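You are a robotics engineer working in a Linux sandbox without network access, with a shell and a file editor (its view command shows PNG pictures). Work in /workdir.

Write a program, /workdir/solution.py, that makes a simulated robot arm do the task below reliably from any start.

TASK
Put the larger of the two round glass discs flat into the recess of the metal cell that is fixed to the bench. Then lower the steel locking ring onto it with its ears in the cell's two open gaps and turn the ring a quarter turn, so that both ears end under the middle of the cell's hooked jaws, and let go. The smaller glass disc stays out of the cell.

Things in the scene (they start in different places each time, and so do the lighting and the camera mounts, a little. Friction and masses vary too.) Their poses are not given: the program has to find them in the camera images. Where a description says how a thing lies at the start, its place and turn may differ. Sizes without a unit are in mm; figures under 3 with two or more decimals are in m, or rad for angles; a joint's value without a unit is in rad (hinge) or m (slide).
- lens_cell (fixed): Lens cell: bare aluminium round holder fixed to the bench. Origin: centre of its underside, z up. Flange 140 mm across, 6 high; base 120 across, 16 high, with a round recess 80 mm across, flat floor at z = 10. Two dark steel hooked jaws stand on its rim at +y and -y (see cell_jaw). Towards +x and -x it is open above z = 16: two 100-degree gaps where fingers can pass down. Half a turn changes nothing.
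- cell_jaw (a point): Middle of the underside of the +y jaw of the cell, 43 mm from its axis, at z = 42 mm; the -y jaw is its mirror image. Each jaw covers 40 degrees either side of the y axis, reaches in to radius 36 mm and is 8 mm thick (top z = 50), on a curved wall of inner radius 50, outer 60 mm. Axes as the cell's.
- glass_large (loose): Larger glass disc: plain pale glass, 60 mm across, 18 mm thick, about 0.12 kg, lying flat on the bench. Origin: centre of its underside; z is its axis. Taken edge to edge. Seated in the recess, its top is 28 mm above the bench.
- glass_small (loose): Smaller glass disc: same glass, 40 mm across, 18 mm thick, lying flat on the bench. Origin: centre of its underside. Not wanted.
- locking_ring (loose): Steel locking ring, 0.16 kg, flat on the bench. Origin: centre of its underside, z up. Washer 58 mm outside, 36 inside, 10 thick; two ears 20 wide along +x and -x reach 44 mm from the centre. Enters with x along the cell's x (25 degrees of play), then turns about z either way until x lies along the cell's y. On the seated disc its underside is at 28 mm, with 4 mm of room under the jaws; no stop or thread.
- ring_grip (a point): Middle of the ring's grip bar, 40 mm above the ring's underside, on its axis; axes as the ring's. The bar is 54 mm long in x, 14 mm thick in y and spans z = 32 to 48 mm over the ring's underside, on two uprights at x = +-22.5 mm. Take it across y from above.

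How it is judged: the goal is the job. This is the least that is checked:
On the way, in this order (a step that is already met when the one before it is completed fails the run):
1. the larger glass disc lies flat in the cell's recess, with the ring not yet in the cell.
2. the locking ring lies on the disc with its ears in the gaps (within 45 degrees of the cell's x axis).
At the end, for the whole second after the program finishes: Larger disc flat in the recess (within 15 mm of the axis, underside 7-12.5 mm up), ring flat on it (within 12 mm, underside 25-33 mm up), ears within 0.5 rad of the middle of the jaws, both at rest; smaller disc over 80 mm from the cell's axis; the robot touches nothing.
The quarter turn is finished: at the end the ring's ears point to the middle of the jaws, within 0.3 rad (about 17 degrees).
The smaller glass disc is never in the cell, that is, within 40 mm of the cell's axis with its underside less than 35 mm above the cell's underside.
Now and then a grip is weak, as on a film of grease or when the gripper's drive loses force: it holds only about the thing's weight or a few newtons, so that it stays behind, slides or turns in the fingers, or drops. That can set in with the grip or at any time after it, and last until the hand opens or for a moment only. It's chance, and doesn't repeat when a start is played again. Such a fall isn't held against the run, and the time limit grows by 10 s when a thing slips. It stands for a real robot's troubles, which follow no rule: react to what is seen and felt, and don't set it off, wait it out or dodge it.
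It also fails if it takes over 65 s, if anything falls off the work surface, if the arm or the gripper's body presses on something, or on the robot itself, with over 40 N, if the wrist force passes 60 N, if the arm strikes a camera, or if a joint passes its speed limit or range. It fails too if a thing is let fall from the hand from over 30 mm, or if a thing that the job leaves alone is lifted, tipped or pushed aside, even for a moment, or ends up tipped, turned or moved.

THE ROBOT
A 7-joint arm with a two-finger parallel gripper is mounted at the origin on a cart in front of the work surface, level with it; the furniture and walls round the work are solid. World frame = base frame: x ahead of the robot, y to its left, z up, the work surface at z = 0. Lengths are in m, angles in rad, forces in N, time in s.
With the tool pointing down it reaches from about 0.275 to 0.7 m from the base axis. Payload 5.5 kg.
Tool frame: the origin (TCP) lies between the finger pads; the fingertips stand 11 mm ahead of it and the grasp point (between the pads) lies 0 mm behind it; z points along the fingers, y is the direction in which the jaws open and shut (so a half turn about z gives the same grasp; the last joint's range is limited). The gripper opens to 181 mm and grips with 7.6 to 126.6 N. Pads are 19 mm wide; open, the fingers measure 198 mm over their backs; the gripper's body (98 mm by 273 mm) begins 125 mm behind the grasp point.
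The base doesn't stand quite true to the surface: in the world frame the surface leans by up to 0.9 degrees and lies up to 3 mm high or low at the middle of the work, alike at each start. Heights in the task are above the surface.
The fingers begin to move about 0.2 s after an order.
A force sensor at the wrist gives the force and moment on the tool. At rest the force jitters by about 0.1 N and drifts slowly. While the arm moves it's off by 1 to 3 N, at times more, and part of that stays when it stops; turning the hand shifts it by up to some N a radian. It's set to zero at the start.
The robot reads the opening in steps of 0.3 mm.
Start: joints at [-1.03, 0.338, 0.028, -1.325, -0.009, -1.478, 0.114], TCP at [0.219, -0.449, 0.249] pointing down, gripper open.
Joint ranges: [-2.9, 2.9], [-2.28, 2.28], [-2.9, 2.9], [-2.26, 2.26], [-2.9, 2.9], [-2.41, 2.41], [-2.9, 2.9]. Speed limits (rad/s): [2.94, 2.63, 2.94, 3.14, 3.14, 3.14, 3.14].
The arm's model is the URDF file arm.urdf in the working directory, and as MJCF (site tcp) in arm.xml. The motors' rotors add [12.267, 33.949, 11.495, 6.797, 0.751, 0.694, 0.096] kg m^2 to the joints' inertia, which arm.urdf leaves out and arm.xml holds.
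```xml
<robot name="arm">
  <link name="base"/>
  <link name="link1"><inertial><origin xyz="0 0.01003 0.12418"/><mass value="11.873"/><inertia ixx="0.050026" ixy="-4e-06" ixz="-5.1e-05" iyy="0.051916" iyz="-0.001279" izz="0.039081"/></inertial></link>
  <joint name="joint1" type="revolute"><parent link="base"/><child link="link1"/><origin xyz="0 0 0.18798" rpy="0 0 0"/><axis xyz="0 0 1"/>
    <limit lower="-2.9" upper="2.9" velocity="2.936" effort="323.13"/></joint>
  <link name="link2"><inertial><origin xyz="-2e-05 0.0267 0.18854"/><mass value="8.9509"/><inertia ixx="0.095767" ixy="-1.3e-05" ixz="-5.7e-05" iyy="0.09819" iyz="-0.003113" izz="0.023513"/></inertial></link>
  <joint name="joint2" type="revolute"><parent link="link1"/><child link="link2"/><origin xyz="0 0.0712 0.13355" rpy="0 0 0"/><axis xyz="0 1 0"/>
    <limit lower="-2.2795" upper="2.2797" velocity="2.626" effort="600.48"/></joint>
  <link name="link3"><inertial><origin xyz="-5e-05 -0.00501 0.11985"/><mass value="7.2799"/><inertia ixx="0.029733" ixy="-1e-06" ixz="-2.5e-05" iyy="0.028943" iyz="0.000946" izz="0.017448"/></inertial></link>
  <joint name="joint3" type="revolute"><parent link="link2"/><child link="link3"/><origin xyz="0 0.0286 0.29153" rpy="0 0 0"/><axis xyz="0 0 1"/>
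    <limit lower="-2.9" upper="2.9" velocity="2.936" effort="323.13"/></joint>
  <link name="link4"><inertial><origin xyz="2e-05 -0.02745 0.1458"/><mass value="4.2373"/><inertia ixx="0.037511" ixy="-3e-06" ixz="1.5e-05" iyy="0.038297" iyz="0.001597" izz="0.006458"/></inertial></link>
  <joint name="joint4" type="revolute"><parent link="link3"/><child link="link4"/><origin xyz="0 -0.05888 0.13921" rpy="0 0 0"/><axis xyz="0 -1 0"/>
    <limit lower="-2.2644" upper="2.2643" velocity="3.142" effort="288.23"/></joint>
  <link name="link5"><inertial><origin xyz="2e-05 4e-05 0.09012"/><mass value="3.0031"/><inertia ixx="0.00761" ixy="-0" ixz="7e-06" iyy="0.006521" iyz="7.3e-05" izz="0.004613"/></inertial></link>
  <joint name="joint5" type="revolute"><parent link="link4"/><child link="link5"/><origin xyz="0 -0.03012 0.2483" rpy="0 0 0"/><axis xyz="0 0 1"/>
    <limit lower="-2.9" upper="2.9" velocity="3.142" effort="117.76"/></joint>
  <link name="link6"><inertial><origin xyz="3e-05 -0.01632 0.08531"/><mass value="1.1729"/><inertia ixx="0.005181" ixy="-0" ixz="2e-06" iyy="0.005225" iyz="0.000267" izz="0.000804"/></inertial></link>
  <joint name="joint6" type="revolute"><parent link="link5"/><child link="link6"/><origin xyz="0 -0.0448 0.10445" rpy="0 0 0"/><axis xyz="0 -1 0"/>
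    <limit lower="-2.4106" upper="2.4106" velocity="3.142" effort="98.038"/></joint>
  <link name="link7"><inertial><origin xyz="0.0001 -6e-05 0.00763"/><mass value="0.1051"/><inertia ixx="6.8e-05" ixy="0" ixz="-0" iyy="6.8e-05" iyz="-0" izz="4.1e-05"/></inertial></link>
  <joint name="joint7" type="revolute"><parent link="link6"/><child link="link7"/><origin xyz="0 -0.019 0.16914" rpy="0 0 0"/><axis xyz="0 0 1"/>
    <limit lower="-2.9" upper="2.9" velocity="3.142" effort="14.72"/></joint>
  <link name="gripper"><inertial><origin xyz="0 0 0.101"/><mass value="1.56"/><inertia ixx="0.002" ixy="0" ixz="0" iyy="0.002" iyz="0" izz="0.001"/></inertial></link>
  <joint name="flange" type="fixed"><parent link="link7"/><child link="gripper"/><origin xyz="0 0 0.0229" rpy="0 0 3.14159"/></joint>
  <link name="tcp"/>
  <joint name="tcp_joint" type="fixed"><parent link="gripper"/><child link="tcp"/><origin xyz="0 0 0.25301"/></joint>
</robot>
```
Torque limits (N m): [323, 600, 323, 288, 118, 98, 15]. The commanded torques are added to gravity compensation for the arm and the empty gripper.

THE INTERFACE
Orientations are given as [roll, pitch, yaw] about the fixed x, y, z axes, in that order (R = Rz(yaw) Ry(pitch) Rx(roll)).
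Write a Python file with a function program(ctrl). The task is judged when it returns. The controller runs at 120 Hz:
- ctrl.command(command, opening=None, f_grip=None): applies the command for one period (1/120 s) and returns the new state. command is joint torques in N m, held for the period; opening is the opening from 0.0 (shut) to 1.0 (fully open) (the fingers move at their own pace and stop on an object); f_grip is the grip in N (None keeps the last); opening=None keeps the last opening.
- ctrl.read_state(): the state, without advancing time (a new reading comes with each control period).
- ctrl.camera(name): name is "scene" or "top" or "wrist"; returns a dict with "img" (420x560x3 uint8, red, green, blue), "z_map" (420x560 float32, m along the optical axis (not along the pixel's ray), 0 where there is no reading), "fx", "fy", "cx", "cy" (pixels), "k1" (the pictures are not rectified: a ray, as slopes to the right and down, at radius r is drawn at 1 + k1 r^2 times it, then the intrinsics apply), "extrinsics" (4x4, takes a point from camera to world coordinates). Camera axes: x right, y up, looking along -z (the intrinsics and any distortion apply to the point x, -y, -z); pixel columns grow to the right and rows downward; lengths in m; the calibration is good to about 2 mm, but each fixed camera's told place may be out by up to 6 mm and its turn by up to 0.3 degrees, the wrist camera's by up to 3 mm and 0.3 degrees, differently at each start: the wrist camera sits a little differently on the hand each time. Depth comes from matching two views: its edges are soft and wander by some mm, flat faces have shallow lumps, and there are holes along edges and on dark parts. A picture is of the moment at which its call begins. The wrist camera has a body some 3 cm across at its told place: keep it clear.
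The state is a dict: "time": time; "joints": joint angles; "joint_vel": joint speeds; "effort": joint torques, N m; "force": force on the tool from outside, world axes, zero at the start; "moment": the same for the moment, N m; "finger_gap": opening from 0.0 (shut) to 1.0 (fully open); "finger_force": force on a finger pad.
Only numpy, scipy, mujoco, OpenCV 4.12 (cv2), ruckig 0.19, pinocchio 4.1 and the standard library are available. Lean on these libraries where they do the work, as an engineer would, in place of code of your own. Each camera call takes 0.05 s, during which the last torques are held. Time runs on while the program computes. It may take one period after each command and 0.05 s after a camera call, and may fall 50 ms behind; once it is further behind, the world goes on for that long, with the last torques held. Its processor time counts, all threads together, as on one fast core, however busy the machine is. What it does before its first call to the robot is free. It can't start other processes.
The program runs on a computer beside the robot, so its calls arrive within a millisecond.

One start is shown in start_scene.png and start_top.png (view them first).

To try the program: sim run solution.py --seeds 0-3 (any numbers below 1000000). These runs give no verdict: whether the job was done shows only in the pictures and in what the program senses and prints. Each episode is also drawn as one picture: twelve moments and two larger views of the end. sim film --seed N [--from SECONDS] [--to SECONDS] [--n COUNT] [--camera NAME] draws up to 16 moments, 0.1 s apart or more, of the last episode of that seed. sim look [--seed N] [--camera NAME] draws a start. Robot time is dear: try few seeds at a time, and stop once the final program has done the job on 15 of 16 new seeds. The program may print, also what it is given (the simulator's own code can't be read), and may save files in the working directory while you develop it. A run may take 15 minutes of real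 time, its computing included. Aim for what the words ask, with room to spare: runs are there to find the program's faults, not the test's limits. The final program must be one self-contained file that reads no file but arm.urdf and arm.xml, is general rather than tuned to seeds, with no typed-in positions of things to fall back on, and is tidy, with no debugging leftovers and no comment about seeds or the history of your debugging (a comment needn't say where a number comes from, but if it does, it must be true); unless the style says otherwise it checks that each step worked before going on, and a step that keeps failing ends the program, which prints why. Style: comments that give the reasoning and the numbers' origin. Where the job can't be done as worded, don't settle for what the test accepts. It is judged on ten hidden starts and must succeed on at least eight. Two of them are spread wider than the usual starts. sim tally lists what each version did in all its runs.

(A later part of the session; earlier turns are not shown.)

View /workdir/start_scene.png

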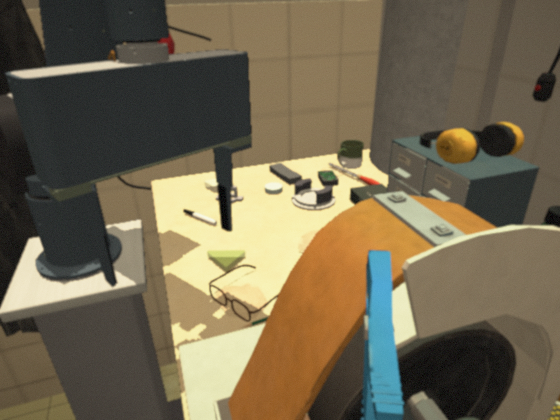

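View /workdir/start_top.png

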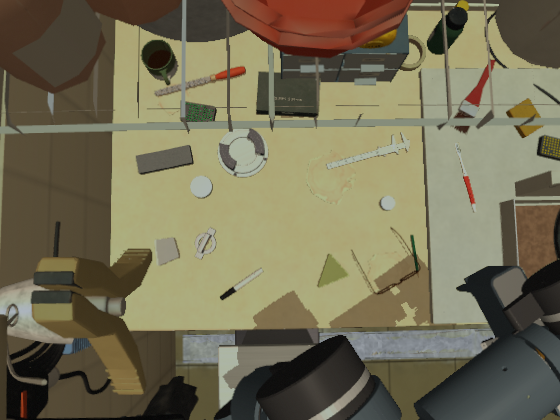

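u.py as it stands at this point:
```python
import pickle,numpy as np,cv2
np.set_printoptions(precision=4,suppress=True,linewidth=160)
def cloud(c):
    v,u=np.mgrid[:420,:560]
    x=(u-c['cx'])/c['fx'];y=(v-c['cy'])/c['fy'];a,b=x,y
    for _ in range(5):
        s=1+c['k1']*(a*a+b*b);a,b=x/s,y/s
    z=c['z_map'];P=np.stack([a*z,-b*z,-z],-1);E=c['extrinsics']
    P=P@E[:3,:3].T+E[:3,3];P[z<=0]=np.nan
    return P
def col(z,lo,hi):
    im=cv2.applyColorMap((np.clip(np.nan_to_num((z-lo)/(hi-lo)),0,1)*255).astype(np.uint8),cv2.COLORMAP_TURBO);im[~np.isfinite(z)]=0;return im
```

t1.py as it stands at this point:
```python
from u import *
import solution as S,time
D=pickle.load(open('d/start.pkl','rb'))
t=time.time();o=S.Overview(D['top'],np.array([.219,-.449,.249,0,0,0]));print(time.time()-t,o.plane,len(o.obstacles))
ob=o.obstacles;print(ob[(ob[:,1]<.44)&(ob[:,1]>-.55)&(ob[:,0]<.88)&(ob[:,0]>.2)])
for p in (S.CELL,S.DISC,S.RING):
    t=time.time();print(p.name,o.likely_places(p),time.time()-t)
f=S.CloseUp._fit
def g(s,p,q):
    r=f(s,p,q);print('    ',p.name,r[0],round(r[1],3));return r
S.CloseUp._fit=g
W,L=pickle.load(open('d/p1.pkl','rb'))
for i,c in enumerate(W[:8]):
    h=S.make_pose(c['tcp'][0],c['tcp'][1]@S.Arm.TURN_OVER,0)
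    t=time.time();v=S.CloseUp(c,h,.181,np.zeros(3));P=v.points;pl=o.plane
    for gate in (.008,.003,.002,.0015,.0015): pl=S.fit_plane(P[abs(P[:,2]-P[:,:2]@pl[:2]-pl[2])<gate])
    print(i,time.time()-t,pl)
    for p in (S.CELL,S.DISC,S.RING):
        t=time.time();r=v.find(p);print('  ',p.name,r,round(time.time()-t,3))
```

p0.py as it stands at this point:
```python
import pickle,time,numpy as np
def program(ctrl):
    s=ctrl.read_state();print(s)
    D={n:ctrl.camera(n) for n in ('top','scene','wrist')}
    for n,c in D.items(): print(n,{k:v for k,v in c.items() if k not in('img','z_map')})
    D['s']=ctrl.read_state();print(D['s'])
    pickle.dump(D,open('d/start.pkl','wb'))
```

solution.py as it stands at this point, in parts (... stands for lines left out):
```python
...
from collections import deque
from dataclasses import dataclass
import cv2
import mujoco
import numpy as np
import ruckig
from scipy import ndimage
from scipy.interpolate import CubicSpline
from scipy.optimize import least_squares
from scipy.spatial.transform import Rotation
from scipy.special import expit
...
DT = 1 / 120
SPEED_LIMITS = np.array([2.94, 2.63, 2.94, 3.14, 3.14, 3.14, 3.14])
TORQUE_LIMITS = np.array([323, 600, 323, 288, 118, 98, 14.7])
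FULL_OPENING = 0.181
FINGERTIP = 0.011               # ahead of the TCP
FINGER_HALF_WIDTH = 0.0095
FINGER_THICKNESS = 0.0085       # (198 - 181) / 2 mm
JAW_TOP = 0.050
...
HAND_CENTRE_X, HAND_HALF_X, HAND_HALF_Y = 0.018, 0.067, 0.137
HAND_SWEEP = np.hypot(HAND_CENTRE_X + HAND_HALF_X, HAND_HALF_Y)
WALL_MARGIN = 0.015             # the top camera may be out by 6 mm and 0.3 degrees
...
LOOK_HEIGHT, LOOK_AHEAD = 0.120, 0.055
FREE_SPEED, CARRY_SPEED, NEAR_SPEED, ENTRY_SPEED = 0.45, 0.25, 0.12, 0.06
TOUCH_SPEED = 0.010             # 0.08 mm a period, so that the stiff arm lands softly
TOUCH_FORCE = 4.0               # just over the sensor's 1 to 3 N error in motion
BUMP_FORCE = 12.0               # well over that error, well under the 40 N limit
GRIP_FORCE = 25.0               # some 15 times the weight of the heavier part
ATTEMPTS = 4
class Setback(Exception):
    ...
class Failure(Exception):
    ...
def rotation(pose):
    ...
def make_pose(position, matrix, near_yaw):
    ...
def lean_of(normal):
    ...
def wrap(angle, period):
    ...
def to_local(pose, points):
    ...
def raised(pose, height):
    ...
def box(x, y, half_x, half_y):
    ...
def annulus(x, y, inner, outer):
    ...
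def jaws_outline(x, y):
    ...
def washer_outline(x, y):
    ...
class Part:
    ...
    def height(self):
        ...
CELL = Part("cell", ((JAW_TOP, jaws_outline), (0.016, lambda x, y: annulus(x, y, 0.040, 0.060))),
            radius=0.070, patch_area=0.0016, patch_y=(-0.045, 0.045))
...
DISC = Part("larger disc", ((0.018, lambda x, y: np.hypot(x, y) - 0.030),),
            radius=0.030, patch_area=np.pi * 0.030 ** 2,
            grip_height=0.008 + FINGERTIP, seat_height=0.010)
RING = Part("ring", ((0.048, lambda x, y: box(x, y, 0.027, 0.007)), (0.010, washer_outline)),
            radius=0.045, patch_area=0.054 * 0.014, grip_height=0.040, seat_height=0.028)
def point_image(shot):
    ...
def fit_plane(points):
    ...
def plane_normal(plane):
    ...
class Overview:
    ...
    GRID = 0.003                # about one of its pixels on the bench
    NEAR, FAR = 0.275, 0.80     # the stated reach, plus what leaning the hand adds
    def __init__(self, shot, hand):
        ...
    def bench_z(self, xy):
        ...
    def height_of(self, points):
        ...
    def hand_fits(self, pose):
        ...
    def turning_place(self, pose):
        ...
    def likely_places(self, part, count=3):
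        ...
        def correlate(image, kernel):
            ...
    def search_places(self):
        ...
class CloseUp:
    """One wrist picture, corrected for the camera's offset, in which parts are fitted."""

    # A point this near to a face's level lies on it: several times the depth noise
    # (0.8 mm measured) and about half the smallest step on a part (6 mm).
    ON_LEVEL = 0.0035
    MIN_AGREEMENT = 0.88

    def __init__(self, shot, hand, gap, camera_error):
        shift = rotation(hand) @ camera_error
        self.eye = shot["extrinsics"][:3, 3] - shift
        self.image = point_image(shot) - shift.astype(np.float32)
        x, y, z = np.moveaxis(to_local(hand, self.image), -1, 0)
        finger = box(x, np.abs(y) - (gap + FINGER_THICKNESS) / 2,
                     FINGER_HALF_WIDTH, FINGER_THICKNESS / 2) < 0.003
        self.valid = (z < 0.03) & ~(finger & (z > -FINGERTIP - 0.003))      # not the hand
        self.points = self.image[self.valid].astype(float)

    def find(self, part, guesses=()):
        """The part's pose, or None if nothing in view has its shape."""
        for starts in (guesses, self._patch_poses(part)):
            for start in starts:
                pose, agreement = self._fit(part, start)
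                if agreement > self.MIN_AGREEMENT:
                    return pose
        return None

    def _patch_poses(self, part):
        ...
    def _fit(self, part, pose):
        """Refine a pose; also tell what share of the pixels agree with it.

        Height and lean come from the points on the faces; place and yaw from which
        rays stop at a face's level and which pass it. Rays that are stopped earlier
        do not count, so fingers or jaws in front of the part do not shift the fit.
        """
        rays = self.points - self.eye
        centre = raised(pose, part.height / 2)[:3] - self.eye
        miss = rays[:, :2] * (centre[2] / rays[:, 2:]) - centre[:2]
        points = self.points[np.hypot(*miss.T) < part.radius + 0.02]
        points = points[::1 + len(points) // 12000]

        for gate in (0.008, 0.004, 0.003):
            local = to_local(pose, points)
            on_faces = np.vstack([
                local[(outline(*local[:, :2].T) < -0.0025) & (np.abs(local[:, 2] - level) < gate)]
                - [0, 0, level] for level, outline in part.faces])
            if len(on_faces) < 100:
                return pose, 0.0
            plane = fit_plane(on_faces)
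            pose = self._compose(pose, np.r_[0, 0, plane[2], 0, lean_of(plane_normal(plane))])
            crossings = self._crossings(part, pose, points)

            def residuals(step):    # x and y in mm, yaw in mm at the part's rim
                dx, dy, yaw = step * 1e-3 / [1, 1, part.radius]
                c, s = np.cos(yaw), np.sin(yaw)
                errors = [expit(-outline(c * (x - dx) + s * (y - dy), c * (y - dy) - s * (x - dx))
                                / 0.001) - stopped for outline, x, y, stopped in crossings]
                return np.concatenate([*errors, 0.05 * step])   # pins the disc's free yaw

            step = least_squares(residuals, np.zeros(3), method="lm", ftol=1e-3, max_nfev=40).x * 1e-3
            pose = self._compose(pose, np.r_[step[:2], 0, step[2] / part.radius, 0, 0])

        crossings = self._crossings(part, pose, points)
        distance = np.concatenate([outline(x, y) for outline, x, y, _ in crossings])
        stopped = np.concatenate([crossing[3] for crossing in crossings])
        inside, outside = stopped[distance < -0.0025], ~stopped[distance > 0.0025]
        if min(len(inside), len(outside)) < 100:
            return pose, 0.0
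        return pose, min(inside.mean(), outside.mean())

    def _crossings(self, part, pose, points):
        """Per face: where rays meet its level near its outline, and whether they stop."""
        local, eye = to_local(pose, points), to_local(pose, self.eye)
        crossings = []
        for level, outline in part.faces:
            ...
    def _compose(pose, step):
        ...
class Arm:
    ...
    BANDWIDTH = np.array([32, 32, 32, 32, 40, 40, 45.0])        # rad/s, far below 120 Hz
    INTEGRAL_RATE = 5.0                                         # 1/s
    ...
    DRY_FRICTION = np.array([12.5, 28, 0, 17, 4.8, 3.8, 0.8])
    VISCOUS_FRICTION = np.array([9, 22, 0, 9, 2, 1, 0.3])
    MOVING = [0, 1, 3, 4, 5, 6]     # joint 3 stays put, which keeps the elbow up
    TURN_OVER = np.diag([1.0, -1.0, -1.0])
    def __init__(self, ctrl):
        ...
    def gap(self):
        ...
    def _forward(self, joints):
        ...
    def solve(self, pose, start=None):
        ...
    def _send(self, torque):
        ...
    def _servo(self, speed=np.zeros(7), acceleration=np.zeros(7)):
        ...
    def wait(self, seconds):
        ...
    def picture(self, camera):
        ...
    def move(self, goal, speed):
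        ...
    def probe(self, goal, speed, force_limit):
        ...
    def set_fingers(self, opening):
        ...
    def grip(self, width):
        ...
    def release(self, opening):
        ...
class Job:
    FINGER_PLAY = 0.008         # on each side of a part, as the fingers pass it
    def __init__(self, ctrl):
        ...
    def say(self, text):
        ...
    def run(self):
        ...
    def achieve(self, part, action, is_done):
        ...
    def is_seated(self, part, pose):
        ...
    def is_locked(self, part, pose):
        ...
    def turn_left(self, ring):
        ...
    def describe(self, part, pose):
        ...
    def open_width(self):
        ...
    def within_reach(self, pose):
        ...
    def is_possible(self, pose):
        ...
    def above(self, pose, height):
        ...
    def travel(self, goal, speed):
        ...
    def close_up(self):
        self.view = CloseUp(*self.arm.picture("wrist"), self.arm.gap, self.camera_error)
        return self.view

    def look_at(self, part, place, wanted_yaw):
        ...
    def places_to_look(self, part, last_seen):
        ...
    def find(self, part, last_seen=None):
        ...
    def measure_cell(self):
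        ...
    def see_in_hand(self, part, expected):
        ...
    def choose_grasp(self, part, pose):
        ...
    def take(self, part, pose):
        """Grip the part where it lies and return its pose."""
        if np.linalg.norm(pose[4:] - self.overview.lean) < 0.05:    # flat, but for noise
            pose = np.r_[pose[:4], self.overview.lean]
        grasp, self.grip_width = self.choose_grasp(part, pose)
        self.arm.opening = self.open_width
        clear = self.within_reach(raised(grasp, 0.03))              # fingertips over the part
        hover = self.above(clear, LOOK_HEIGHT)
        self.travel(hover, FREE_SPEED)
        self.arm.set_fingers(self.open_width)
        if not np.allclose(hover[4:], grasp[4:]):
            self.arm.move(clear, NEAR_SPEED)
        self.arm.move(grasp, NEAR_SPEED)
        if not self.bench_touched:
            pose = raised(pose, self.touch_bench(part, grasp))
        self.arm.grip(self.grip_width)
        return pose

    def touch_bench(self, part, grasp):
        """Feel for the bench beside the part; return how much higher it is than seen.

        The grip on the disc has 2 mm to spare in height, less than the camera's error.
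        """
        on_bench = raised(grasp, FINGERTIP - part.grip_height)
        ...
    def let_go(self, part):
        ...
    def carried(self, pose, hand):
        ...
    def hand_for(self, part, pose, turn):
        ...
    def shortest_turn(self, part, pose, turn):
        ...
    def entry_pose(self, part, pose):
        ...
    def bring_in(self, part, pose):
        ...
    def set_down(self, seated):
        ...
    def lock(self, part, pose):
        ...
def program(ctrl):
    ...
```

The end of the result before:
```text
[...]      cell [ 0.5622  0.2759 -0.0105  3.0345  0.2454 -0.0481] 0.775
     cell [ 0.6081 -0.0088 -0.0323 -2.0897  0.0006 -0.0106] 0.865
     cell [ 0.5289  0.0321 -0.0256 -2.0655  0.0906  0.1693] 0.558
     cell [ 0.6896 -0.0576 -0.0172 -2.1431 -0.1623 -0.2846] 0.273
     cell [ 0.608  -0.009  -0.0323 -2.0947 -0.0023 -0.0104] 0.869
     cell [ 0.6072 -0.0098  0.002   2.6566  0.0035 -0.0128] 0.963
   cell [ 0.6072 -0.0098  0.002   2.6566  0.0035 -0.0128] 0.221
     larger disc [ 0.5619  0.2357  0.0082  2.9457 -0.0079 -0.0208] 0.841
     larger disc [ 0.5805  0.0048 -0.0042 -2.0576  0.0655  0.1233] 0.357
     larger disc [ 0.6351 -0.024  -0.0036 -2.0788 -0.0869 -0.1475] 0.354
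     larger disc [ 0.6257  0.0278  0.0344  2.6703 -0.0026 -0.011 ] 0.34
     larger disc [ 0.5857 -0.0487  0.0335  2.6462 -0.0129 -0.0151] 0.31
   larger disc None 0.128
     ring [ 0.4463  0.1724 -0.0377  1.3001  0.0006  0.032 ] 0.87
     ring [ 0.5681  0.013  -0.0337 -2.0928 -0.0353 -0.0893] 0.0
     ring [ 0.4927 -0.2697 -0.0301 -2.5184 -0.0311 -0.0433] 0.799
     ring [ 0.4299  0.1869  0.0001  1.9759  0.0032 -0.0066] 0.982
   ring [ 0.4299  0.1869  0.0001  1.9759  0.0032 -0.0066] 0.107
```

```bash
cd /workdir; python - <<'E'
s=open('solution.py').read()
def rep(a,b):
    global s
    assert s.count(a)==1,a
    s=s.replace(a,b)
rep('''    def __init__(self, shot, hand, gap, camera_error):
''','''    def __init__(self, shot, hand, gap, camera_error, overview):
        self.overview = overview
''')
rep('''            for start in starts:
                pose,''','''            for start in starts:
                if self.overview.height_of(start[:3]) < -0.014:     # beyond both cameras' errors
                    continue
                pose,''')
rep('''        crossings = self._crossings(part, pose, points)
        distance = np.concatenate([outline(x, y) for outline, x, y, _ in crossings])
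        stopped = np.concatenate([crossing[3] for crossing in crossings])
        inside, outside = stopped[distance < -0.0025], ~stopped[distance > 0.0025]
        if min(len(inside), len(outside)) < 100:
            return pose, 0.0
        return pose, min(inside.mean(), outside.mean())
''','''        shares = []     # each face must be there, and must end where it should
        for outline, x, y, stopped in self._crossings(part, pose, points):
            for agrees in (stopped[outline(x, y) < -0.0025], ~stopped[outline(x, y) > 0.0025]):
                shares.append(agrees.mean() if len(agrees) >= 40 else 0.0)
        return pose, min(shares)
''')
rep("self.arm.gap, self.camera_error)","self.arm.gap, self.camera_error, self.overview)")
open('solution.py','w').write(s)
E
sed -i 's/np.zeros(3));P/np.zeros(3),o);P/; /^ob=/d' t1.py; python t1.py | grep -v None
cat > rec.py <<'E'

import pickle as _p, time as _t
np.set_printoptions(precision=4,suppress=True,linewidth=160)
_L=[];_V=[]
def _wrap(cls,name,after):
    f=getattr(cls,name)
    def g(s,*a,**k):
        r=f(s,*a,**k);after(s,a,r);return r
    setattr(cls,name,g)
_wrap(Arm,'_send',lambda s,a,r:_L.append(np.r_[s.state['time'],s.state['force'],s.state['moment'],s.gap,s.state['finger_force'],s.pose,s._forward(s.state['joints'])[0]]))
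_wrap(Arm,'picture',lambda s,a,r:_V.append((a[0],s.state['time'],r[0],r[1],s.gap)))
_wrap(CloseUp,'_fit',lambda s,a,r:r[1]>.6 and print('      fit',a[0].name,r[0],round(r[1],3)))
_wrap(Arm,'probe',lambda s,a,r:(r or a[2]<10) and print('      probe %.1f'%s.state['time'],r,'short by mm',((s.pose-a[0])[:3]*1e3).round(1)))
_wrap(Job,'touch_bench',lambda s,a,r:print('      cam err',s.camera_error*1e3,s.overview.plane))
_prog=program
def program(ctrl):
    try:_prog(ctrl)
    finally:
        n='d/r%d.pkl'%(_V[0][2]['fx']*1e3);print(n);_p.dump((_V,np.array(_L)),open(n,'wb'))
E
cat solution.py rec.py > dbg.py; sim run dbg.py --seeds 0-1
```

```text
0.0659327507019043 [ 0.0127  0.0012 -0.008 ] 559
cell [array([ 0.6151, -0.0117]), array([0.3721, 0.3123]), array([0.7891, 0.1263])] 0.20378828048706055
larger disc [array([0.6421, 0.3213]), array([ 0.3451, -0.1137]), array([ 0.5011, -0.2757])] 0.020966291427612305
ring [array([0.4351, 0.1893]), array([0.6421, 0.3213]), array([0.4051, 0.2823])] 0.14755964279174805
0 0.10447406768798828 [ 0.0141  0.0046 -0.0087]
1 0.06312179565429688 [ 0.0132  0.0039 -0.0089]
     cell [ 0.6072 -0.0104  0.002   2.6599  0.0021 -0.0143] 0.958
   cell [ 0.6072 -0.0104  0.002   2.6599  0.0021 -0.0143] 0.058
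     larger disc [ 0.6357 -0.0233 -0.0034 -2.0237 -0.0664 -0.1726] 0.372
     larger disc [ 0.5815  0.0052 -0.0043 -2.0598  0.0885  0.1283] 0.341
     larger disc [ 0.6267  0.0283  0.0342  2.6373 -0.0107 -0.0106] 0.333
     larger disc [ 0.5869 -0.0498  0.0335  2.6605  0.0023 -0.0067] 0.332
2 0.061695098876953125 [ 0.0133  0.0038 -0.0089]
     cell [ 0.6072 -0.0104  0.002   2.6605  0.0037 -0.0132] 0.959
   cell [ 0.6072 -0.0104  0.002   2.6605  0.0037 -0.0132] 0.057
     larger disc [ 0.6355 -0.0234 -0.0034 -2.0186 -0.0646 -0.1703] 0.383
     larger disc [ 0.5816  0.0053 -0.0043 -2.0638  0.0877  0.1304] 0.322
     larger disc [ 0.6268  0.028   0.0343  2.6365 -0.0092 -0.0074] 0.339
     larger disc [ 0.5869 -0.0498  0.0335  2.6638  0.0004 -0.0057] 0.338
3 0.05419325828552246 [ 0.0106  0.0007 -0.0074]
     cell [ 0.6083 -0.0115  0.002   2.6608 -0.0014 -0.0089] 0.964
   cell [ 0.6083 -0.0115  0.002   2.6608 -0.0014 -0.0089] 0.055
     larger disc [ 0.6356 -0.0258 -0.0035 -2.0577 -0.0765 -0.1529] 0.339
     larger disc [ 0.6279  0.0264  0.034   2.6566 -0.0064 -0.0064] 0.342
     larger disc [ 0.5812  0.0027 -0.0042 -2.0488  0.0835  0.1358] 0.357
     larger disc [ 0.5878 -0.0505  0.0337  2.6574 -0.001  -0.01  ] 0.318
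4 0.06948208808898926 [ 0.0163  0.0021 -0.0109]
     cell [ 0.6084 -0.0095  0.0019  2.6623 -0.0011 -0.0154] 0.965
   cell [ 0.6084 -0.0095  0.0019  2.6623 -0.0011 -0.0154] 0.06
     larger disc [ 0.7979 -0.0348  0.0288 -1.6646 -0.0143 -0.1535] 0.54
     larger disc [ 0.5813  0.005  -0.0044 -2.0675  0.0789  0.1312] 0.359
     larger disc [ 0.6364 -0.0234 -0.0035 -2.0415 -0.0757 -0.1613] 0.368
     larger disc [ 0.6283  0.03    0.0341  2.6528  0.0068 -0.0206] 0.335
     larger disc [ 0.5888 -0.0468  0.0336  2.6686 -0.0001 -0.0164] 0.335
5 0.06595683097839355 [ 0.0127  0.0049 -0.0094]
     larger disc [ 0.3936  0.2878  0.0051  3.0689  0.0033 -0.021 ] 0.761
     ring [ 0.4296  0.1886 -0.0007  1.9708  0.002  -0.0076] 0.991
   ring [ 0.4296  0.1886 -0.0007  1.9708  0.002  -0.0076] 0.05
6 0.05978822708129883 [ 0.0127  0.0048 -0.0095]
     larger disc [ 0.6365  0.3179  0.002  -1.7717 -0.0047 -0.0158] 1.0
   larger disc [ 0.6365  0.3179  0.002  -1.7717 -0.0047 -0.0158] 0.043
7 0.060994863510131836 [ 0.0135  0.0044 -0.009 ]
     cell [ 0.6072 -0.0098  0.002   2.6566  0.0035 -0.0128] 0.922
   cell [ 0.6072 -0.0098  0.002   2.6566  0.0035 -0.0128] 0.055
     larger disc [ 0.5619  0.2357  0.0082  2.9457 -0.0079 -0.0208] 0.841
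     larger disc [ 0.5805  0.0048 -0.0042 -2.0576  0.0655  0.1233] 0.357
     larger disc [ 0.6351 -0.024  -0.0036 -2.0788 -0.0869 -0.1475] 0.354
     larger disc [ 0.6257  0.0278  0.0344  2.6703 -0.0026 -0.011 ] 0.34
     larger disc [ 0.5857 -0.0487  0.0335  2.6462 -0.0129 -0.0151] 0.31
     ring [ 0.4299  0.1869  0.0001  1.9759  0.0032 -0.0066] 0.968
   ring [ 0.4299  0.1869  0.0001  1.9759  0.0032 -0.0066] 0.052
seed 0: stopped at 6.18 s: the arm or the gripper's body pressed on something with over 40 N (arm wrist1 on tile_dado_c0) (6.18 s, 0.61 s of it while the program computed)
  peaks (forces smoothed over 0.04 s; joint_speed as a share of its limit): {'wrist_N': 7.37, 'joint_speed': 0.65}
  printed:
          fit cell [ 0.6078 -0.0095  0.0019  2.6545 -0.0002 -0.0169] 0.956
          fit cell [ 0.6075 -0.0109  0.002   2.6682  0.002  -0.009 ] 0.957
      4.2 s  cell at x 0.608, y -0.010
          fit larger disc [ 0.6375  0.3184  0.0019  1.8655  0.0014 -0.0101] 0.998
    d/r507710.pkl
seed 1: ran (27.33 s, 0.57 s of it while the program computed)
  peaks (forces smoothed over 0.04 s; joint_speed as a share of its limit): {'wrist_N': 18.15, 'joint_speed': 0.65}
  printed:
          fit cell [ 0.5381  0.0707 -0.0002 -2.6862 -0.0017 -0.0121] 0.965
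          fit cell [ 0.5334  0.0702 -0.0003 -2.6955 -0.0006 -0.0134] 0.974
      4.3 s  cell at x 0.536, y 0.069
          fit larger disc [ 0.5598 -0.1797  0.0002 -2.5093 -0.0056 -0.0111] 0.999
          probe 8.1 True short by mm [-0.1 -0.   9.7]
          cam err [-0.6361  2.7155  0.2667] [ 0.0115  0.0043 -0.0114]
          fit larger disc [ 0.5357  0.0698  0.0639 -1.3709  0.004  -0.0181] 0.994
          probe 12.5 True short by mm [-0.  -0.   3.2]
          fit larger disc [ 0.5357  0.068   0.0094 -2.0287 -0.002  -0.0109] 0.974
     14.2 s  larger disc: 1.0 mm from the cell's axis, 9.9 mm up, leaning 0.4 deg
          fit ring [ 0.4406  0.2411 -0.002   2.8588 -0.0058 -0.0156] 0.989
          fit ring [ 0.5351  0.0677  0.0727  0.4729  0.0047 -0.002 ] 0.997
          probe 21.1 True short by mm [-0.1 -0.   3.6]
          fit ring [ 0.5358  0.0693  0.0277  0.4288 -0.0007 -0.0076] 0.964
     21.8 s  ring: 0.5 mm from the cell's axis, 28.3 mm up, leaning 0.4 deg, ears 88.7 deg from mid-jaw
          probe 24.3 True short by mm [-0.   0.   2.8]
          fit ring [ 0.5356  0.0684  0.0275  2.0139 -0.0042 -0.0166] 0.967
     25.9 s  ring: 0.4 mm from the cell's axis, 28.0 mm up, leaning 0.6 deg, ears 0.4 deg from mid-jaw
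     25.9 s  done: the disc is seated and the ring is locked
    d/r507710.pkl
seed 0 drawn, picture: /workdir/pics/film_4_0.png
seed 1 drawn, picture: /workdir/pics/film_4_1.png
2 run
```

View /workdir/pics/film_4_0.png

View /workdir/pics/film_4_1.png

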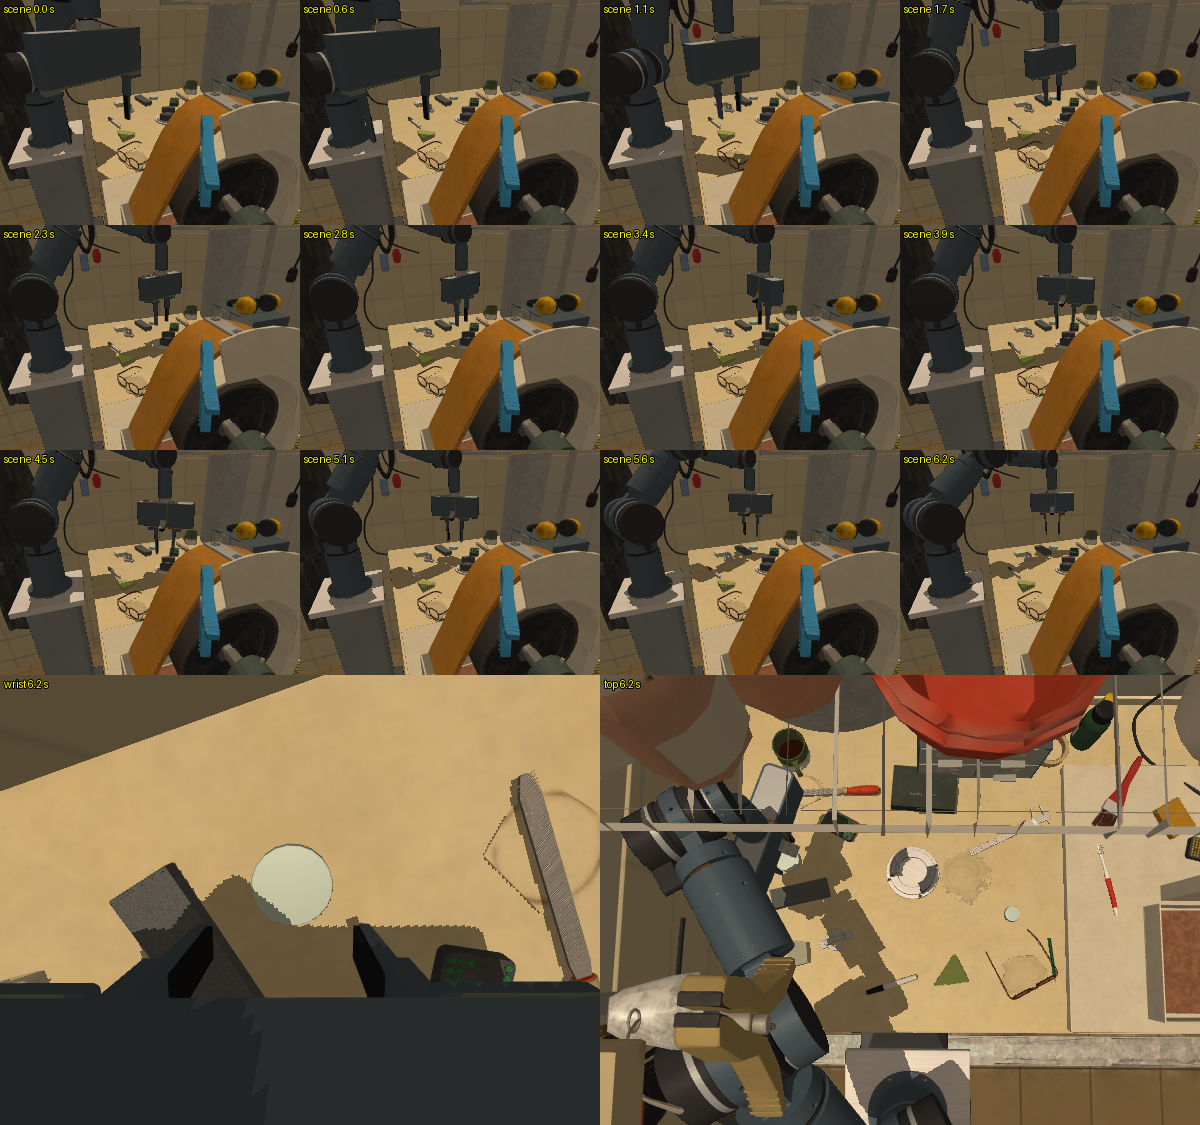

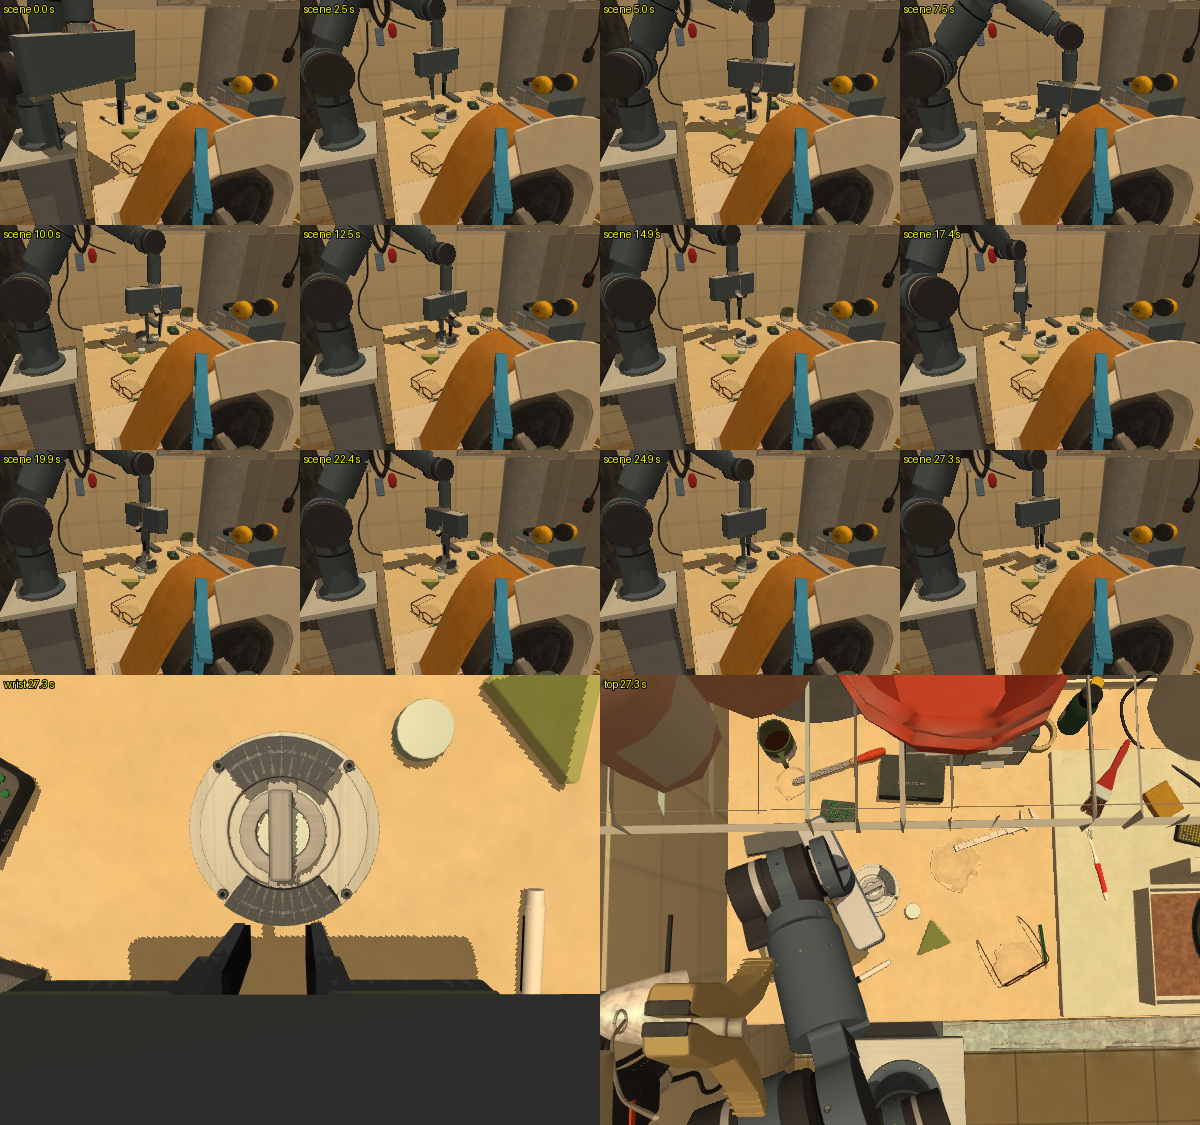

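```bash
cd /workdir; cat > t2.py <<'E'
from u import *
import solution as S
from scipy.spatial import cKDTree
D=pickle.load(open('d/start.pkl','rb'))
class C:
    def read_state(s): return D['s']
a=S.Arm(C());q0=a.joints.copy()
def skel(q):
    p,R=a._forward(q);X=a.data.xpos;M=a.data.xmat.reshape(-1,3,3)
    P=[x for i in range(2,8) for x in np.linspace(X[i],X[i+1],4)]+[p]
    P+=[X[5]+M[5]@[0,.06,.104],X[4]+M[3]@[0,.11,0]]
    P+=[p+R@[0,y,z] for y in(-.1,.1) for z in (0,.15,.22)]
    return np.array(P)
A=[]
for n in('top','scene'):
    c=D[n];sp=cv2.morphologyEx(cv2.medianBlur(c['z_map'],3),cv2.MORPH_GRADIENT,np.ones((5,5),np.uint8));P=cloud(c);A.append(P[(sp<.05)&(P[...,2]>.12)])
A=np.vstack(A);A=A[(cKDTree(skel(q0)).query(A)[0]>.16)&(np.hypot(A[:,0],A[:,1])>.2)];T=cKDTree(A)
for z in np.arange(.15,1,.1):
    Q=A[(abs(A[:,2]-z)<.05)&(A[:,1]<0)&(A[:,0]<.82)];B=A[(abs(A[:,2]-z)<.05)&(abs(A[:,1])<.35)&(A[:,0]>.6)]
    print(round(z,2),Q[Q[:,1].argmax()] if len(Q) else '-',B[B[:,0].argmin()] if len(B) else '-')
a.MOVING=[0,1,2,3,5,6]
for s in (1,-1):
  for p in [(.45,0,.25),(.35,0,.02),(.35,0,.12),(.4,0,.12),(.42,.35,.12),(.42,-.38,.12),(.64,.33,.12),(.64,.33,.02),(.66,-.33,.12),(.7,.1,.12)]:
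    b=np.arctan2(p[1],p[0]);q=a.solve(np.r_[p,b,0,0],[b,.6,-.3*s,-1.3,2.75*s,1.2,0.01]) 
    q=a.solve(np.r_[p,b+np.pi,0,0],[b,.6,0,-1.3,2.75*s,1.2,0.0])
    if q is None: print(s,p,None);continue
    k=skel(q);d,i=T.query(k);print(s,p,q.round(2),a.data.xpos[4].round(2),d.min().round(3),d.argmin(),A[i[d.argmin()]].round(2))
V,L=pickle.load(open('d/r507710.pkl','rb'))
for t in (8.1,12.5,21.1,24.3):
    k=abs(L[:,0]-t)<.25;print(L[k,3][::2].round(1));print(((L[k,17]-L[k,11])*1e3)[::4].round(2))
print(abs(L[:,15:18]-L[:,9:12]).max(0));df=np.linalg.norm(L[30:,1:4]-L[:-30,1:4],axis=1);print([(round(L[i+30,0],1),round(df[i:i+60].max(),1)) for i in range(0,len(df),60)].__repr__().replace('np.float64',''))
E
python t2.py
```

```text
0.15 [ 0.5592 -0.6466  0.1782] [ 0.8542 -0.2451  0.1406]
0.25 [ 0.2653 -0.6783  0.2322] [ 0.8614 -0.2535  0.2633]
0.35 [ 0.2963 -0.6768  0.3019] [0.9988 0.2055 0.3021]
0.45 [ 0.3935 -0.6829  0.4051] [0.9965 0.1937 0.4996]
0.55 - [0.9977 0.2025 0.5083]
0.65 - [0.9991 0.3467 0.6096]
0.75 [ 0.7103 -0.2449  0.753 ] [ 0.7103 -0.2449  0.753 ]
0.85 - -
0.95 [ 0.4663 -0.1058  0.9987] -
1 (0.45, 0, 0.25) [-1.39  0.41  1.87 -1.66  2.75  1.61  0.49] [ 0.16 -0.2   0.69] 0.25 25 [ 0.71 -0.24  0.75]
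1 (0.35, 0, 0.02) None
1 (0.35, 0, 0.12) [-1.63  0.44  2.14 -2.17  2.75  1.24  0.69] [ 0.12 -0.24  0.69] 0.305 0 [-0.08  0.25  0.4 ]
1 (0.4, 0, 0.12) [-1.46  0.38  1.83 -2.06  2.75  1.21  0.54] [ 0.14 -0.2   0.7 ] 0.294 0 [-0.08  0.25  0.4 ]
1 (0.42, 0.35, 0.12) [ 0.    0.5   0.86 -1.54  2.75  1.28  0.23] [0.25 0.06 0.68] 0.026 28 [0.37 0.45 0.27]
1 (0.42, -0.38, 0.12) [-1.36  0.54  0.8  -1.46  2.75  1.3   0.2 ] [ 0.11 -0.24  0.67] 0.226 32 [ 0.32 -0.68  0.35]
1 (0.64, 0.33, 0.12) [ 0.23  0.96  0.48 -0.59  2.75  1.65  0.02] [0.35 0.13 0.55] 0.027 27 [0.61 0.44 0.12]
1 (0.64, 0.33, 0.02) [ 0.21  1.    0.46 -0.79  2.75  1.41  0.06] [0.36 0.12 0.53] 0.033 28 [0.58 0.45 0.17]
1 (0.66, -0.33, 0.12) [-0.65  1.05  0.45 -0.38  2.75  1.75 -0.03] [ 0.33 -0.2   0.51] 0.15 27 [ 0.85 -0.25  0.13]
1 (0.7, 0.1, 0.12) [-0.13  0.9   0.51 -0.7   2.75  1.6   0.04] [0.36 0.   0.57] 0.164 30 [ 0.87 -0.04  0.16]
-1 (0.45, 0, 0.25) [ 0.44  0.49 -0.93 -1.38 -2.75  1.46 -0.47] [0.12 0.13 0.72] 0.132 26 [0.27 0.3  0.7 ]
-1 (0.35, 0, 0.02) [ 0.31  0.44 -0.62 -2.11 -2.75  0.71 -0.56] [0.13 0.1  0.73] 0.147 26 [0.27 0.3  0.7 ]
-1 (0.35, 0, 0.12) [ 0.6   0.41 -0.97 -1.91 -2.75  1.03 -0.54] [0.07 0.13 0.74] 0.135 3 [-0.04  0.25  0.55]
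-1 (0.4, 0, 0.12) [ 0.47  0.46 -0.84 -1.79 -2.75  1.06 -0.52] [0.11 0.12 0.73] 0.145 26 [0.18 0.35 0.64]
-1 (0.42, 0.35, 0.12) [ 0.91  0.68 -0.61 -1.37 -2.75  1.21 -0.42] [0.11 0.22 0.68] 0.026 28 [0.37 0.45 0.27]
-1 (0.42, -0.38, 0.12) [-0.54  0.71 -0.59 -1.3  -2.75  1.24 -0.4 ] [ 0.25 -0.09  0.67] 0.226 32 [ 0.32 -0.68  0.35]
-1 (0.64, 0.33, 0.12) [ 0.47  1.08 -0.45 -0.51 -2.75  1.59 -0.22] [0.31 0.21 0.55] 0.027 27 [0.61 0.44 0.12]
-1 (0.64, 0.33, 0.02) [ 0.5   1.12 -0.43 -0.73 -2.75  1.35 -0.26] [0.31 0.22 0.53] 0.033 28 [0.58 0.45 0.17]
-1 (0.66, -0.33, 0.12) None
-1 (0.7, 0.1, 0.12) [ 0.15  1.03 -0.46 -0.62 -2.75  1.54 -0.25] [0.35 0.1  0.56] 0.164 30 [ 0.87 -0.04  0.16]
[ 0.1 -0.   0.1  0.3  0.2  0.3  8.2 17.6 20.6 19.  18.1 10.4  4.5  2.3  2.8  2.4  1.2 -1.4 -2.1 -1.3 -0.8 -0.6  0.   0.5  1.3  2.   2.2  0.8  0.4 -0.1]
[-0.11 -0.11 -0.11 -0.1   0.09  0.07 -0.1  -0.21 -0.24 -0.18  0.14  0.29  0.26  0.02 -0.22]
[-0.9 -0.9 -0.7 -1.  -0.9 -0.9 -0.6 13.4 18.7 17.6 17.6 11.2  1.8 -0.4 -0.2 -0.6 -0.3 -0.5 -0.6 -0.3 -0.5 -0.4 -0.5 -0.5 -0.5 -0.4 -0.3 -0.3 -0.6  0.5]
[-0.12 -0.12 -0.11 -0.1   0.05  0.09 -0.05 -0.19 -0.2  -0.21 -0.2  -0.2  -0.2  -0.2  -0.2 ]
[-1.5 -1.5 -1.5 -1.6 -1.4 -1.3 -1.6 -1.2  3.9 11.4 13.5 12.6 11.7  5.8  2.3  1.7  1.5  0.6  0.4  0.1  0.1  0.1 -0.1  0.2  0.   0.1  0.1  0.1  0.  -0.2]
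[-0.19 -0.18 -0.16 -0.15 -0.12  0.03  0.   -0.15 -0.24 -0.22 -0.22 -0.22 -0.22 -0.22 -0.21]
[-1.2 -1.3 -1.3 -1.4 -1.3 -1.3 -1.2 -0.7  2.5 15.7 23.3 21.8 22.1 12.4  0.7 -1.  -0.8 -1.4 -1.2 -1.2 -1.4 -1.4 -1.4 -1.5 -1.3 -1.4 -1.4 -1.4 -1.5 -1.4]
[-0.05 -0.14 -0.15 -0.07  0.07  0.3   0.35  0.19  0.06  0.05  0.04  0.04  0.05  0.04  0.04]
[0.002  0.0041 0.0025]
[((0.5), (3.8)), ((1.0), (4.1)), ((1.5), (5.0)), ((2.0), (4.8)), ((2.7), (2.9)), ((3.2), (3.7)), ((3.7), (3.4)), ((4.2), (3.9)), ((4.8), (4.1)), ((5.3), (5.3)), ((5.9), (5.1)), ((6.4), (3.5)), ((6.9), (3.7)), ((7.4), (1.0)), ((7.9), (20.4)), ((8.4), (4.0)), ((8.9), (6.3)), ((9.4), (5.2)), ((9.9), (3.0)), ((10.4), (3.5)), ((10.9), (2.1)), ((11.4), (1.7)), ((11.9), (20.3)), ((12.4), (19.5)), ((12.9), (3.4)), ((13.4), (5.2)), ((13.9), (5.0)), ((14.6), (5.8)), ((15.1), (3.5)), ((15.7), (3.3)), ((16.2), (3.5)), ((16.7), (2.8)), ((17.2), (7.5)), ((17.7), (6.4)), ((18.2), (2.9)), ((18.7), (4.8)), ((19.2), (5.4)), ((19.7), (3.6)), ((20.2), (1.9)), ((20.7), (14.8)), ((21.2), (13.5)), ((21.7), (3.6)), ((22.3), (3.7)), ((22.8), (2.9)), ((23.3), (2.6)), ((23.8), (25.0)), ((24.3), (25.1)), ((24.8), (6.2)), ((25.3), (5.4)), ((25.8), (2.8))]
```

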